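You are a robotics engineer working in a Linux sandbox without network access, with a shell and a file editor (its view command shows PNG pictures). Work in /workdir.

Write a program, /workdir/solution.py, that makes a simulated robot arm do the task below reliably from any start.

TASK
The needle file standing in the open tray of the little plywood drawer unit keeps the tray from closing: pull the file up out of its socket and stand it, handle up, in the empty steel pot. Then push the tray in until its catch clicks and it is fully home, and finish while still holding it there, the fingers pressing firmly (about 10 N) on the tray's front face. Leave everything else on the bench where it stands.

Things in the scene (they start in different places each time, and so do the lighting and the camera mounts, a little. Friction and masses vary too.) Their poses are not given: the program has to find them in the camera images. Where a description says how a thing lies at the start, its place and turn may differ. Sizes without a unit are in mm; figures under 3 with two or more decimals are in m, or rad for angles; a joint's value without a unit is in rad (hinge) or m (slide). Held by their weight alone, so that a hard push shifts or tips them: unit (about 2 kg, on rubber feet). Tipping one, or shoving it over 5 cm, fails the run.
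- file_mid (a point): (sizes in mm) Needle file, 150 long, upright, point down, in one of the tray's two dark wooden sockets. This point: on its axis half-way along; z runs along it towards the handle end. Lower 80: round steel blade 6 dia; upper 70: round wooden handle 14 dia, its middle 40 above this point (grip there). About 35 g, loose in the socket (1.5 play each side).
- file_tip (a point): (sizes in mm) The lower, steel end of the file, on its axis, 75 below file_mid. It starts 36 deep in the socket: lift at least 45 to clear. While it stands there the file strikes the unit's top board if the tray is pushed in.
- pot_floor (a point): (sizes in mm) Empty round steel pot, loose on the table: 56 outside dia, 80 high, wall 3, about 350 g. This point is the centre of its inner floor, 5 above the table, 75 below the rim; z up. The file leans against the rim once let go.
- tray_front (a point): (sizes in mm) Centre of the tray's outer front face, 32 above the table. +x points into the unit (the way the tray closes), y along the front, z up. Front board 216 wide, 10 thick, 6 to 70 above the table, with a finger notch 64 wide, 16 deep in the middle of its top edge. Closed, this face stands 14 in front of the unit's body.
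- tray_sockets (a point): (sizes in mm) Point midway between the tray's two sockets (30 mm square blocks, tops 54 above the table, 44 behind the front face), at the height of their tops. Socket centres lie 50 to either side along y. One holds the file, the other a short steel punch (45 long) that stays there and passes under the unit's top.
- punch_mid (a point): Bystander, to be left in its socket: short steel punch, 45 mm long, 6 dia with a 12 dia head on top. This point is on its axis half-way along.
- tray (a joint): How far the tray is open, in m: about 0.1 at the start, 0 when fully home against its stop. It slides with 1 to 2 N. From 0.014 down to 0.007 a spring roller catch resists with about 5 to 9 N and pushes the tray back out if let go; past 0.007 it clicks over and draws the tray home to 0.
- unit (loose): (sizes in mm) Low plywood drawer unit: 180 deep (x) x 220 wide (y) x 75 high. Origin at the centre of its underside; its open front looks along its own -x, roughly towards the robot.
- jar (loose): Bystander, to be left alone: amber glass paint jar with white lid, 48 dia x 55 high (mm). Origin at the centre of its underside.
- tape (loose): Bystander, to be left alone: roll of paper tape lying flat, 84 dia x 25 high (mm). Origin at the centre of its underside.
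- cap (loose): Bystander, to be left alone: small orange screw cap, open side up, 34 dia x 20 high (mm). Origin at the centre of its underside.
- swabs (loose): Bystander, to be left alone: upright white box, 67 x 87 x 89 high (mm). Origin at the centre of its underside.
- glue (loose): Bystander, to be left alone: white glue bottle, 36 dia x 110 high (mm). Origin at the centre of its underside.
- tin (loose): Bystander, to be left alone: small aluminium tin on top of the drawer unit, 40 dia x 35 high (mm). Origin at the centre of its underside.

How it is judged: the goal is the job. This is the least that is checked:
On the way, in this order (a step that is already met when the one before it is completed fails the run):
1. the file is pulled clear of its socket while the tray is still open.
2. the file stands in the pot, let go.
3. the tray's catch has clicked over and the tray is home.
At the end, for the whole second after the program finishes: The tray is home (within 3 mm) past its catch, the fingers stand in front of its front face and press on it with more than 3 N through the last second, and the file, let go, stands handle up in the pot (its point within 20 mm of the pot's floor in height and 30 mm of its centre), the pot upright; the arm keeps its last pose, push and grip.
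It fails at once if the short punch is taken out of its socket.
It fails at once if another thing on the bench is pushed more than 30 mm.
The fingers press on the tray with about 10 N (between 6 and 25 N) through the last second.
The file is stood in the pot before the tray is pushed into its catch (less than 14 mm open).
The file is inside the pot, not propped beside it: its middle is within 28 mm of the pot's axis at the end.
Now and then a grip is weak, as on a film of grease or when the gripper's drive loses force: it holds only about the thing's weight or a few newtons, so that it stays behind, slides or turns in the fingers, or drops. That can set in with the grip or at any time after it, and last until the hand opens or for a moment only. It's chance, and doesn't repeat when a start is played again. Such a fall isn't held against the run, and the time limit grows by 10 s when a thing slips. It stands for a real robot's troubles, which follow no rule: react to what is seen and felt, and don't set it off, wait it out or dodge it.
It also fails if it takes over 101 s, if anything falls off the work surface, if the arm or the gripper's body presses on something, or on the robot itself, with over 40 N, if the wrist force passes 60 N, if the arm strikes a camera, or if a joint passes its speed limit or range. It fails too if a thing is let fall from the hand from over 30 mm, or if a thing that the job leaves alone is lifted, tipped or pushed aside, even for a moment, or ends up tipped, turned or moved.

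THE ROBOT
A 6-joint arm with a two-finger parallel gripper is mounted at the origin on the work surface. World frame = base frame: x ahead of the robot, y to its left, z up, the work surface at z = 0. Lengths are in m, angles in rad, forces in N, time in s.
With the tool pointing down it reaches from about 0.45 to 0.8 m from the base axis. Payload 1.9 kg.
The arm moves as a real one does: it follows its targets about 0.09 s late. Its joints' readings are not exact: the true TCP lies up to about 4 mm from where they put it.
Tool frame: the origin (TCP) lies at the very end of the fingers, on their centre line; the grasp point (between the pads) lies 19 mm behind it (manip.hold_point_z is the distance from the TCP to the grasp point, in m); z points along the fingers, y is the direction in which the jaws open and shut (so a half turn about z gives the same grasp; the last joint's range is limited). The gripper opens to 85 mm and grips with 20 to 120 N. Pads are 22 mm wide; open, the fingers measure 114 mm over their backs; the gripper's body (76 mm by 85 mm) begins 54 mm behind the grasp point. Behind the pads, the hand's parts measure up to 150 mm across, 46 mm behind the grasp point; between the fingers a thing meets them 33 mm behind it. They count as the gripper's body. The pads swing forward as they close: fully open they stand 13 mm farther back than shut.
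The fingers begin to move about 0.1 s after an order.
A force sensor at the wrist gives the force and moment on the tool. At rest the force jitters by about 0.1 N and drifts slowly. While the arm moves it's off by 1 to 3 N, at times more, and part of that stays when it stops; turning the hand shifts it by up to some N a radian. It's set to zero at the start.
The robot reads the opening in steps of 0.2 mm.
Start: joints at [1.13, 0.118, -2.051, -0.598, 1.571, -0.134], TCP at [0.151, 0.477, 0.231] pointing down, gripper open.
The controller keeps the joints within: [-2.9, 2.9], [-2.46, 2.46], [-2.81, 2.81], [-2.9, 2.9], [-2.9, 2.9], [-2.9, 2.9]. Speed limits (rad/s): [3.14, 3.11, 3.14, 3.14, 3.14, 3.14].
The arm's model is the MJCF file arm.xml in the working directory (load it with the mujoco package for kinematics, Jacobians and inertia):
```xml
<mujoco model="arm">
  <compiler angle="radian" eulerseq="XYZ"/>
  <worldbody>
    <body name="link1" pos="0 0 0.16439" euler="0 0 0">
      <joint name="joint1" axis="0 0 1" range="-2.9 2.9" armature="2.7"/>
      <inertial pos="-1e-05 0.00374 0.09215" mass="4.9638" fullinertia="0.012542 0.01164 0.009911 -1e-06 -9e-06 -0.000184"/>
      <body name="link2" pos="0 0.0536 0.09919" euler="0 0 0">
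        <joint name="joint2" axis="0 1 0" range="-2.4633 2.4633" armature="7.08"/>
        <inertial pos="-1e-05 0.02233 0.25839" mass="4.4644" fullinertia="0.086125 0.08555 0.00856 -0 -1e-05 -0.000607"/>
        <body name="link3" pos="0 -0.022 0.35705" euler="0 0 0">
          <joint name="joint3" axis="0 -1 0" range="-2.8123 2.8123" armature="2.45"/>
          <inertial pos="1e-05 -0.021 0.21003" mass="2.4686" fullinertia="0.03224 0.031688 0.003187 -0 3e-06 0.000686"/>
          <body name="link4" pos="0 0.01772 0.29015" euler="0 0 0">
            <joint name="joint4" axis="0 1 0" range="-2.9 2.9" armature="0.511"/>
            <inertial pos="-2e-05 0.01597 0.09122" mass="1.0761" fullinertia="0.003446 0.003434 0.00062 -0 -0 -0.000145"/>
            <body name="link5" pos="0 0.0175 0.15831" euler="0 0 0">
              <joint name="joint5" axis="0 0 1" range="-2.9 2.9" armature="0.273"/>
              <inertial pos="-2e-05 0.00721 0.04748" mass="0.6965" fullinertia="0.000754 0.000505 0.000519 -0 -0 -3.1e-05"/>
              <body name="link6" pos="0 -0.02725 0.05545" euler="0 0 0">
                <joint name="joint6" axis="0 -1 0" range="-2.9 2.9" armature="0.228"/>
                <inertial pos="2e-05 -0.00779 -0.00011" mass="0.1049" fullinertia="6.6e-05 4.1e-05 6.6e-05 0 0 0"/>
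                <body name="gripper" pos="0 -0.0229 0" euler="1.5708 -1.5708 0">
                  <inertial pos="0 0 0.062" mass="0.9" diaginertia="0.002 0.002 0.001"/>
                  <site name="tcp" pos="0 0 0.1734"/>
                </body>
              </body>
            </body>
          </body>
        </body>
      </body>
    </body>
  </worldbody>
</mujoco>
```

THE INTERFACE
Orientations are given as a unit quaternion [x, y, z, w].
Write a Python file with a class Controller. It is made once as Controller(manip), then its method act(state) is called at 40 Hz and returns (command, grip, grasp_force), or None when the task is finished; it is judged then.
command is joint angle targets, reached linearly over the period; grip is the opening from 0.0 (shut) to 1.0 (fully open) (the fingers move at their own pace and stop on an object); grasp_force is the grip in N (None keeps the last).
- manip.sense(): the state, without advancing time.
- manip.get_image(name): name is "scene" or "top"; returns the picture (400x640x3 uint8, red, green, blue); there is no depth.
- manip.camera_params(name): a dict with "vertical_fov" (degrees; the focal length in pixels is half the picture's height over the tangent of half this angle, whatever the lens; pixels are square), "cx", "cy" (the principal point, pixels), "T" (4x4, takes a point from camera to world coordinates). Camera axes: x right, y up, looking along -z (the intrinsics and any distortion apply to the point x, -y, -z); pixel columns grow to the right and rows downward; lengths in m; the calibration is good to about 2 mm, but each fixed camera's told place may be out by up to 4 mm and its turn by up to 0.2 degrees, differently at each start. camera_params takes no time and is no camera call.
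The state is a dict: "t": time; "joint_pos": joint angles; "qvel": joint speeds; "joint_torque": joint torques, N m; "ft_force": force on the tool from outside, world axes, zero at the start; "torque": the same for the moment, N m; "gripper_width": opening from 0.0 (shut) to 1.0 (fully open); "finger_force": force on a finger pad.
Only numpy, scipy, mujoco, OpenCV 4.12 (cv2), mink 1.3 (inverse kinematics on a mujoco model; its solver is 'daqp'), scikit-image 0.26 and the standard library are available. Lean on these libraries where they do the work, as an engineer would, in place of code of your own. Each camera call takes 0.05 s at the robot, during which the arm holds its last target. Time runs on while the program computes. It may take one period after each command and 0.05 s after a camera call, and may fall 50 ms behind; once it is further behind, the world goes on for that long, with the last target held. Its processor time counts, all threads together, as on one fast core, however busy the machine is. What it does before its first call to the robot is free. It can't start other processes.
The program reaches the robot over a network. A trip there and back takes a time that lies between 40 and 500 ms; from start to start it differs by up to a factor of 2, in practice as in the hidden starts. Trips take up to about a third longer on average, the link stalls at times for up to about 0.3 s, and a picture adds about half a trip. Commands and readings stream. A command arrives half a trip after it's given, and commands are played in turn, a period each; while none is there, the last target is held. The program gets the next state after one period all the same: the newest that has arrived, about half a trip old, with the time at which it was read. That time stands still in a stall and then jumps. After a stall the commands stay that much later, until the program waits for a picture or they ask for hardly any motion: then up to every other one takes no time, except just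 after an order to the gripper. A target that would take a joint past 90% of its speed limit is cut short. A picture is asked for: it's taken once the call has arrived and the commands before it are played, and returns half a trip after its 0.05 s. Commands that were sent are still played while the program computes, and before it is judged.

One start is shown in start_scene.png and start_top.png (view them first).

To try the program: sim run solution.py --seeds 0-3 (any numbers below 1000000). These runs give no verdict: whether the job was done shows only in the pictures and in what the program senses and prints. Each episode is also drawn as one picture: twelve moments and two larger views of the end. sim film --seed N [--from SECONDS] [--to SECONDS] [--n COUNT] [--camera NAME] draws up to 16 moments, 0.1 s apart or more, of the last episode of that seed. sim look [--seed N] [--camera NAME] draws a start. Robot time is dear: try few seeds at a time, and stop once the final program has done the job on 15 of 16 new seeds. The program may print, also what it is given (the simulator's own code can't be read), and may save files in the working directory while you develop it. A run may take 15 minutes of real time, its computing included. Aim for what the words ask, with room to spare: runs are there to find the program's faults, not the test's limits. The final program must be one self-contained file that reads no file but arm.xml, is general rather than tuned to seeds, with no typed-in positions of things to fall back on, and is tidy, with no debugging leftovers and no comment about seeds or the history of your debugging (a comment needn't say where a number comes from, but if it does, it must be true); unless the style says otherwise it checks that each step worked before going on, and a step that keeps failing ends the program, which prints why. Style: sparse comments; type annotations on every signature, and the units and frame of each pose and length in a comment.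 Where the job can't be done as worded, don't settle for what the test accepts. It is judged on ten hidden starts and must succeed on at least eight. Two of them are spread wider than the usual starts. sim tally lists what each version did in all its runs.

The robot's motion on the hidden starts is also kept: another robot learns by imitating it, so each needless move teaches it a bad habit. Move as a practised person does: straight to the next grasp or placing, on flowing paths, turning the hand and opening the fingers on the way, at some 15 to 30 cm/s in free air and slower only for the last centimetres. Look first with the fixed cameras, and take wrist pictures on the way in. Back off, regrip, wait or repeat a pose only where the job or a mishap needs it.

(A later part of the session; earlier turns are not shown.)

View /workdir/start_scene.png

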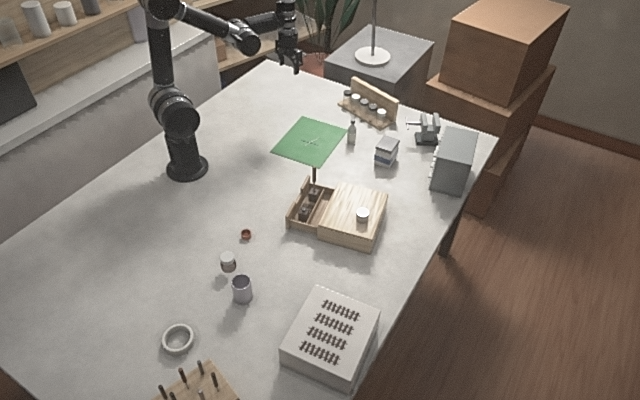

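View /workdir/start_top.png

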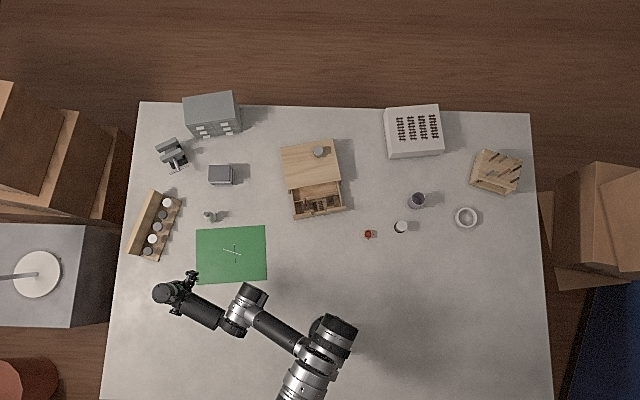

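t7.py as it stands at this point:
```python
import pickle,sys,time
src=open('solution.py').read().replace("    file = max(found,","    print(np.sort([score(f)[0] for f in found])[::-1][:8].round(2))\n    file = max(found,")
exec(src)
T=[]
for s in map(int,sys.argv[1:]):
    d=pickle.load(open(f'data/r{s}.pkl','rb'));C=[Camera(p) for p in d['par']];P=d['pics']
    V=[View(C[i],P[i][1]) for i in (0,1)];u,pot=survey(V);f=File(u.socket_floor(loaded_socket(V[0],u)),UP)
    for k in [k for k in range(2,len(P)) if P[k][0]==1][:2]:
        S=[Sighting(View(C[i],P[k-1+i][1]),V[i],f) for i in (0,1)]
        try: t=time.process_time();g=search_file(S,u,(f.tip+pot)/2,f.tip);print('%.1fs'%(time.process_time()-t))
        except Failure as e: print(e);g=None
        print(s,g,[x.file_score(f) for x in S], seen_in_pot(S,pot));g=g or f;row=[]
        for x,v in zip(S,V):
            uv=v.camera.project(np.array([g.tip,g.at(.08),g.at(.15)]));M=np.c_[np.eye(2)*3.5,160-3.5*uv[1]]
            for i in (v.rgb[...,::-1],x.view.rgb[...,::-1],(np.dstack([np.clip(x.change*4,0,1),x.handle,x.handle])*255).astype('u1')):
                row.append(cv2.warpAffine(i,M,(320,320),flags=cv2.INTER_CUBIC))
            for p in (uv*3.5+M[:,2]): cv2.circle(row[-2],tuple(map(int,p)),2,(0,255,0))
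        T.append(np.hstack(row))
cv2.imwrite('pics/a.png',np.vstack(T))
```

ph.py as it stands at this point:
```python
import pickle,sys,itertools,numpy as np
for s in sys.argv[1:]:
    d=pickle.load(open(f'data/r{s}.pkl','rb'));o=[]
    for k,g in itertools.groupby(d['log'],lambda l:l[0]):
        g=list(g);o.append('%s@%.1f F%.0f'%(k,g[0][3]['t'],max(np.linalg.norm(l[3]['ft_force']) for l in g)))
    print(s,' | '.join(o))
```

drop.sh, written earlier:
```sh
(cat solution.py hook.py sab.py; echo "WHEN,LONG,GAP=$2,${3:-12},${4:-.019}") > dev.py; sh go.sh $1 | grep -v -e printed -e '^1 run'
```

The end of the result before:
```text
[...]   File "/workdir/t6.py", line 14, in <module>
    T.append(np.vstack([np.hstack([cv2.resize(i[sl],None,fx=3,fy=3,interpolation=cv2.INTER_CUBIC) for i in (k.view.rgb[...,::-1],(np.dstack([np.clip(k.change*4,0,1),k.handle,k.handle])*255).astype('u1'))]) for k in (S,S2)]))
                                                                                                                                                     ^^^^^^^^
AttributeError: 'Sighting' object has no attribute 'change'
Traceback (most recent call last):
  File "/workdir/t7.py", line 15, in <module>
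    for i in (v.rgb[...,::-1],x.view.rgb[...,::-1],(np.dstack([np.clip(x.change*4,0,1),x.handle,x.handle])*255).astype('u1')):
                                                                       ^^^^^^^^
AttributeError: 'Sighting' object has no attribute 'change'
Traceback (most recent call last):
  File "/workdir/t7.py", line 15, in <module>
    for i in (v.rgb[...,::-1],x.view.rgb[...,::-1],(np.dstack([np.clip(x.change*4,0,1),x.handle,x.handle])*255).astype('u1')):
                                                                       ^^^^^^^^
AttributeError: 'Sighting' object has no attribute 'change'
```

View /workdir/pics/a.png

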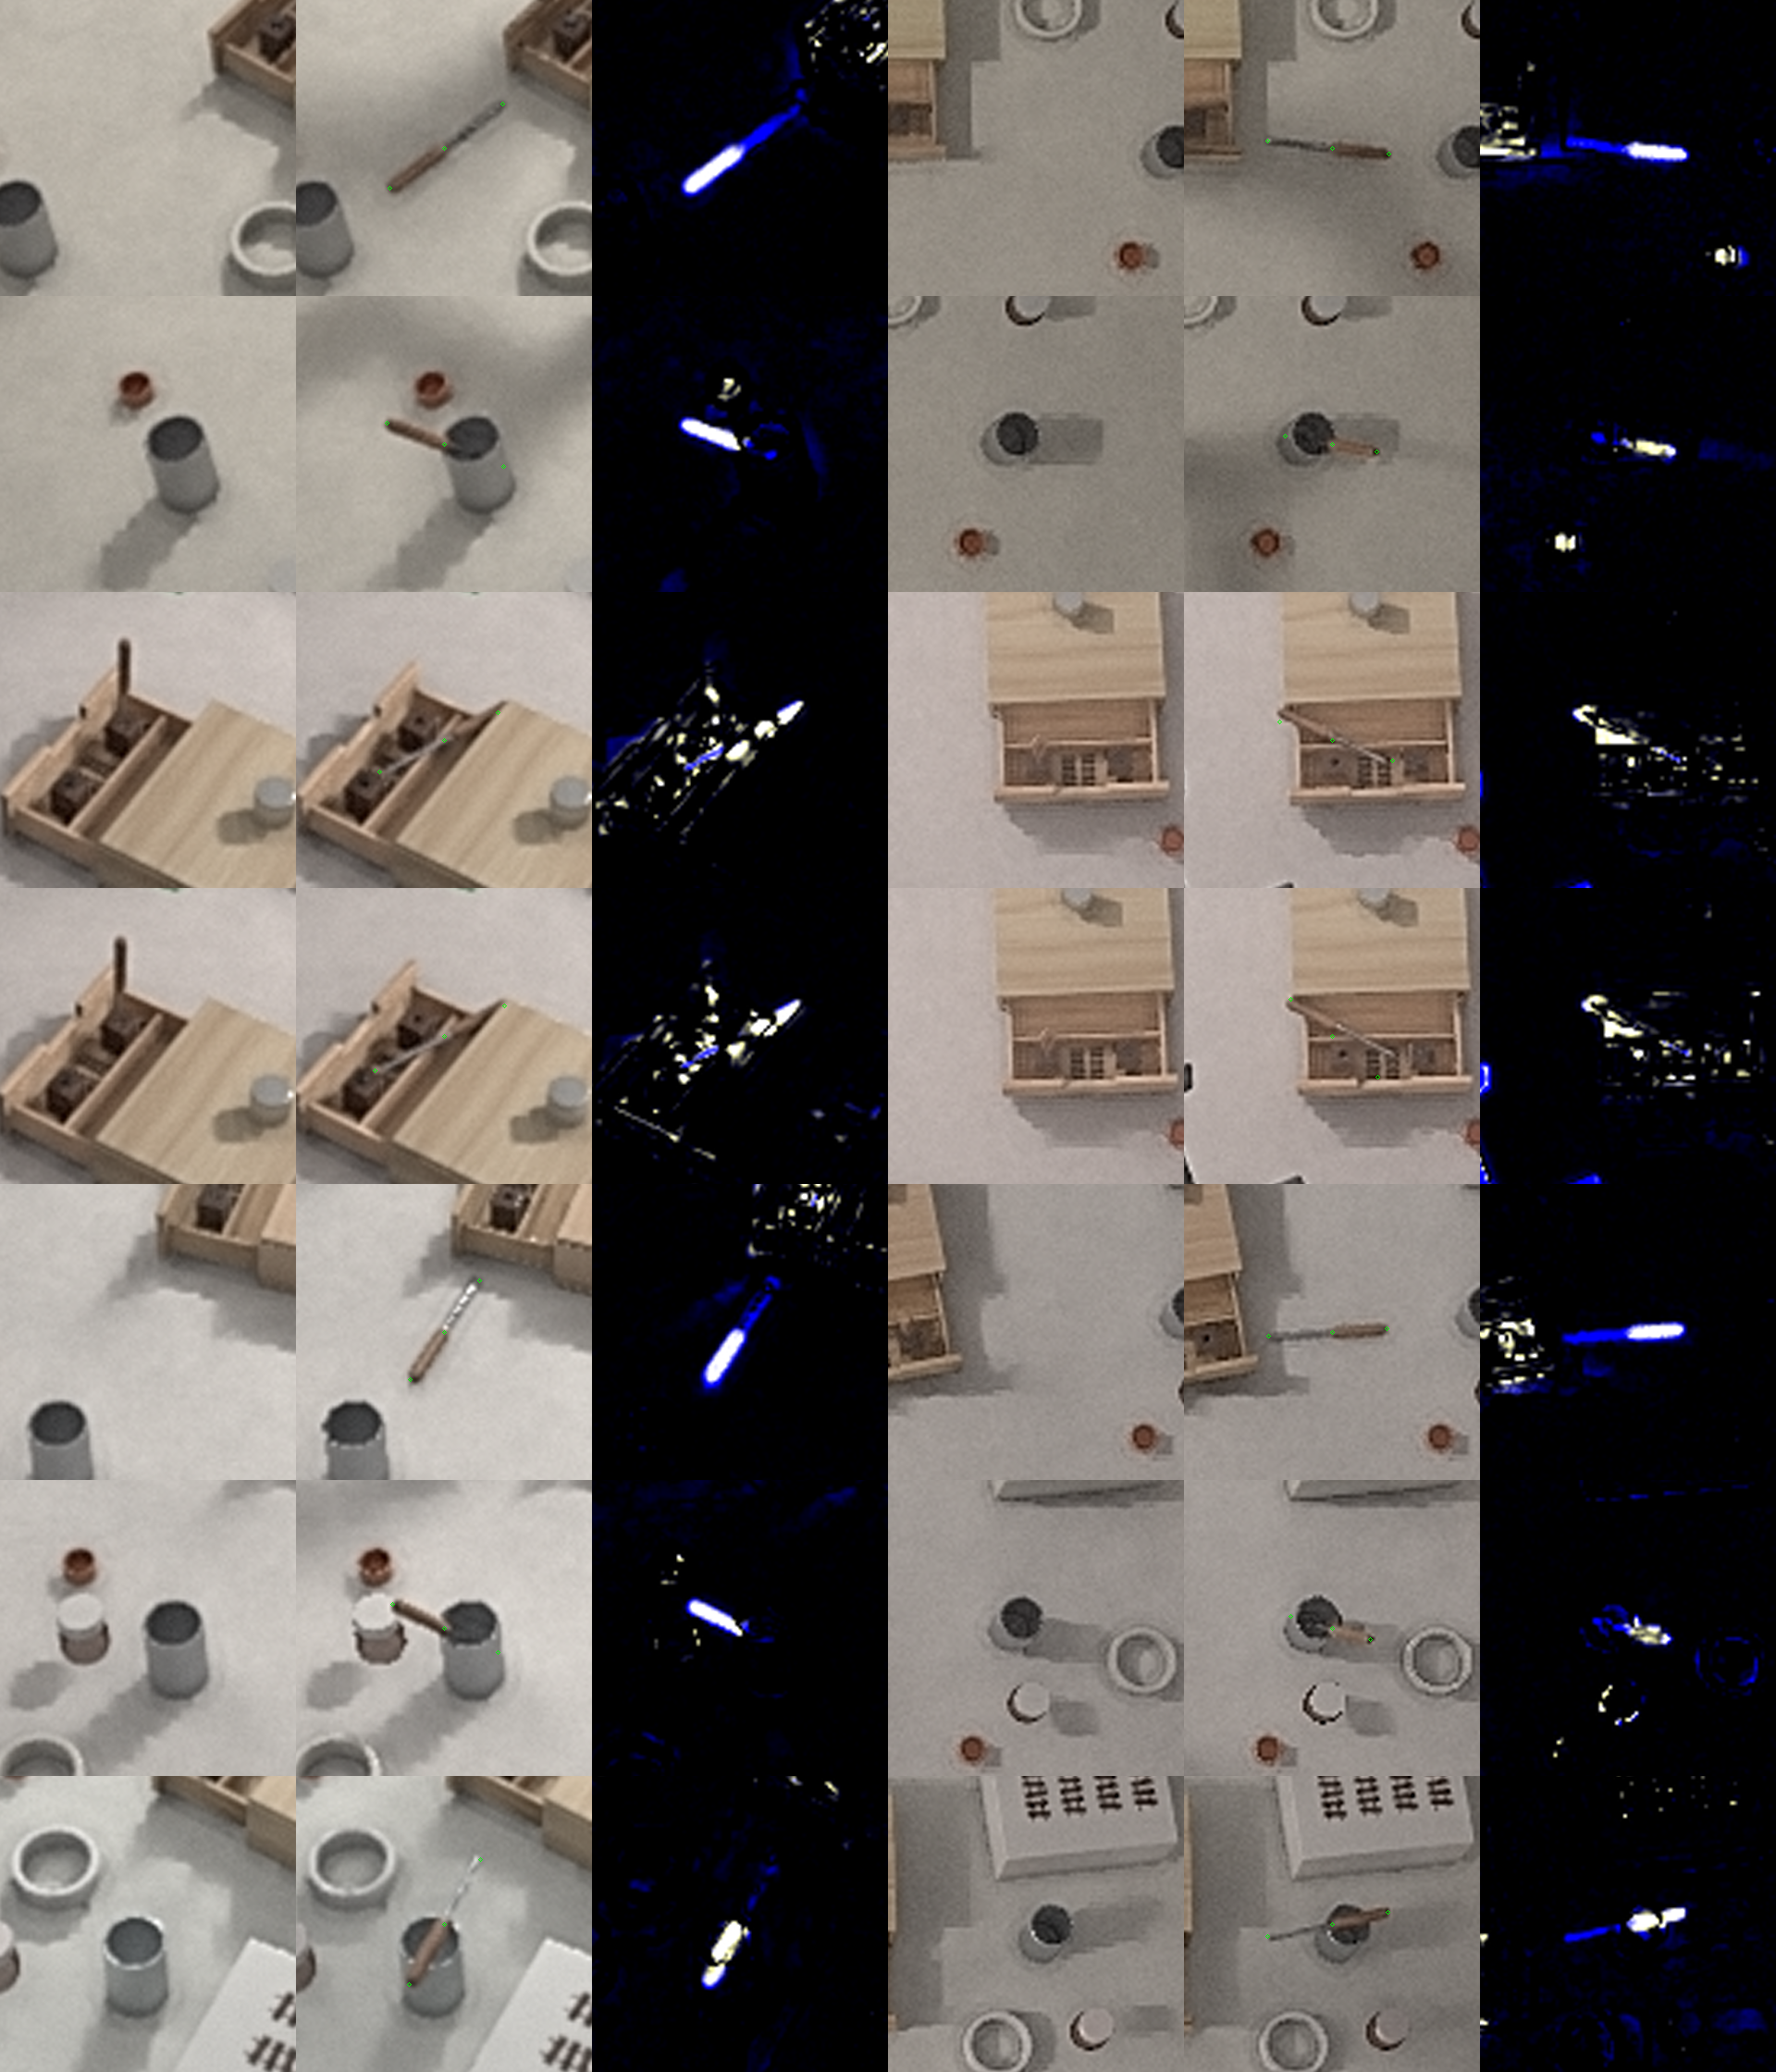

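```bash
cd /workdir; sed -i 's/\.change\*4/.blade*4/' t6.py t7.py; python t6.py $(seq 4 15) 24; python t7.py 1017 1020 1023 1021 1026 1027 1025 1018| grep File | cut -c1-125
(sh drop.sh 25 36; sh drop.sh 27 62; sh drop.sh 16 85; sh drop.sh 28 33) | grep -v peaks; python ph.py 25 27 16 28; sim tally | tail -5; python t7.py 25 27 16 28 >/dev/null
```

View /workdir/pics/a.png

```text
4 hand 0.68 0.68 s-2 t2 pot 0.00 pot 0.81 ff 21.0 Fz 2.8 pickF 2.8
5 hand 0.40 0.40 s-2 t0 pot 0.00 pot 0.58 ff 21.0 Fz 1.7 pickF 5.3
6 hand 0.78 0.78 s-2 t0 pot 0.03 pot 0.93 ff 20.9 Fz 3.0 pickF 4.4
7 hand 0.58 0.58 s6 t2 pot 0.00 pot 0.78 ff 20.9 Fz 2.5 pickF 4.3
8 hand 0.56 0.56 s0 t-2 pot 0.00 pot 0.84 ff 20.0 Fz 1.3 pickF 6.0
9 hand 0.72 0.72 s4 t2 pot 0.00 pot 1.04 ff 20.8 Fz 1.7 pickF 5.9
10 hand 0.76 0.76 s-2 t-2 pot 0.03 pot 0.74 ff 21.0 Fz 2.4 pickF 4.0
11 hand 0.94 0.94 s-4 t-2 pot 0.22 pot 0.82 ff 21.1 Fz 2.4 pickF 4.4
12 hand 0.45 0.45 s4 t-2 pot 0.00 pot 1.04 ff 20.9 Fz 2.3 pickF 5.3
13 hand 0.83 0.83 s0 t0 pot 0.00 pot 0.88 ff 21.0 Fz 2.0 pickF 4.5
14 hand 0.56 0.56 s6 t0 pot 0.00 pot 0.91 ff 19.9 Fz 1.4 pickF 6.3
15 hand 0.95 0.94 s-2 t6 pot 0.00 pot 0.94 ff 3.1 Fz 5.3 pickF 3.7
24 hand 1.39 0.53 s28 t0 pot 0.31 pot 1.04 ff 0.0 Fz 13.0 pickF 3.4
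1017 File(tip=array([ 0.37081625, -0.31795505,  0.01241091]), axis=array([-0.51875308, -0.15044338,  0.84158305])) [array([-0
1020 File(tip=array([ 0.43311117, -0.23899   ,  0.02420259]), axis=array([-0.0664251 , -0.59580978,  0.80037392])) [array([0.
1023 File(tip=array([0.52892441, 0.00308724, 0.00448272]), axis=array([-0.12485966, -0.99175042,  0.02900289])) [array([-0.15
1021 File(tip=array([ 0.43438292, -0.11122818,  0.00651231]), axis=array([-0.26355275, -0.964633  ,  0.00480931])) [array([-0
1026 File(tip=array([0.51638557, 0.01243363, 0.00586625]), axis=array([ 0.07905279, -0.99677927,  0.01348093])) [array([-0.27
1026 File(tip=array([ 0.55939526, -0.23122864,  0.01839866]), axis=array([-0.34177255, -0.48940294,  0.80229439])) [array([-0
1027 File(tip=array([ 0.62117567, -0.19143631,  0.07672878]), axis=array([ 0.19458722, -0.97819488,  0.07259888])) [array([-0
1025 File(tip=array([ 0.50781128, -0.04695705,  0.0374606 ]), axis=array([0.41936227, 0.89973314, 0.12089486])) [array([-0.24
1025 File(tip=array([ 0.51161582, -0.04378393,  0.03882151]), axis=array([0.41627826, 0.90288844, 0.10726078])) [array([-0.29
1018 File(tip=array([0.46044207, 0.17630186, 0.018     ]), axis=array([-0.00856447, -0.00516139,  0.99995   ])) [array([0.385
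1018 File(tip=array([0.46044207, 0.17630186, 0.018     ]), axis=array([-0.00856447, -0.00516139,  0.99995   ])) [array([0.348
seed 25: ran (40.18 s, 1.76 s of it while the program computed)
    sabotage at 5.8 [0.509 0.015 0.228]
    The file slipped out of the fingers.
    t 8.6 file [ 0.488 -0.133  0.007] [ 0.03 -1.   -0.  ]
    Done: the file is in the pot and the tray is held home with 8.9 N.
    hold [9.6 9.9 8.7] [ 9.7 10.1  8.9] depth 3.3
seed 25 drawn, picture: /workdir/pics/film_55_25.png
seed 27: ran (39.11 s, 1.71 s of it while the program computed)
    sabotage at 6.4667 [ 0.61  -0.208  0.238]
    t 10.1 file [ 0.619 -0.194  0.071] [ 0.22 -0.97  0.12]
    Done: the file is in the pot and the tray is held home with 8.8 N.
    hold [9.7 9.8 8. ] [ 9.7 10.   8.2] depth 3.7
seed 27 drawn, picture: /workdir/pics/film_56_27.png
seed 16: ran (44.31 s, 1.88 s of it while the program computed)
    sabotage at 6.6417 [ 0.491 -0.253  0.238]
    The file slipped out of the fingers.
    t 10.7 file [ 0.489 -0.288  0.009] [-0.11 -0.99 -0.01]
    Done: the file is in the pot and the tray is held home with 8.8 N.
    hold [9.4 9.8 7.7] [ 9.4 10.   8.1] depth 3.0
seed 16 drawn, picture: /workdir/pics/film_57_16.png
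seed 28: ran (26.24 s, 1.44 s of it while the program computed)
    sabotage at 5.0583 [0.584 0.201 0.217]
    The file slipped out of the fingers.
    t 7.5 file [0.585 0.203 0.018] [-0.03 -0.01  1.  ]
    Done: the file is in the pot and the tray is held home with 8.8 N.
    hold [9.3 9.5 8. ] [9.3 9.8 8.3] depth 5.0
seed 28 drawn, picture: /workdir/pics/film_58_28.png
25 pick@0.0 F3 | carry@4.9 F5 | stand_aside@6.6 F3 | pick@8.6 F3 | carry@19.4 F4 | place@22.4 F18 | go_to_tray@28.8 F3 | close_tray@31.9 F13 | end@37.2 F13
27 pick@0.0 F2 | carry@4.9 F4 | place@7.0 F2 | stand_aside@7.5 F2 | pick@10.1 F3 | carry@19.3 F3 | place@21.8 F12 | go_to_tray@27.9 F3 | close_tray@31.1 F17 | end@36.3 F13
16 pick@0.0 F3 | carry@4.5 F4 | stand_aside@7.4 F3 | pick@10.7 F8 | carry@22.2 F9 | place@25.1 F13 | go_to_tray@31.1 F3 | close_tray@35.1 F12 | end@41.5 F13
28 pick@0.0 F2 | carry@4.2 F3 | stand_aside@5.8 F3 | pick@7.5 F2 | carry@11.8 F6 | place@14.3 F2 | go_to_tray@16.3 F2 | close_tray@19.1 F15 | end@23.4 F13
version 21, dev.py: 1 runs, on seeds 25; peak wrist force 18 N, highest fall 44 mm, largest shift of a thing to be left alone 0 mm
version 22, dev.py: 1 runs, on seeds 27; peak wrist force 13 N, highest fall 102 mm, largest shift of a thing to be left alone 0 mm
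version 23, dev.py: 1 runs, on seeds 16; peak wrist force 13 N, highest fall 103 mm, largest shift of a thing to be left alone 0 mm
version 24, dev.py: 1 runs, on seeds 28; peak wrist force 13 N, highest fall 70 mm, largest shift of a thing to be left alone 0 mm
The program as it stands hasn't run.
```

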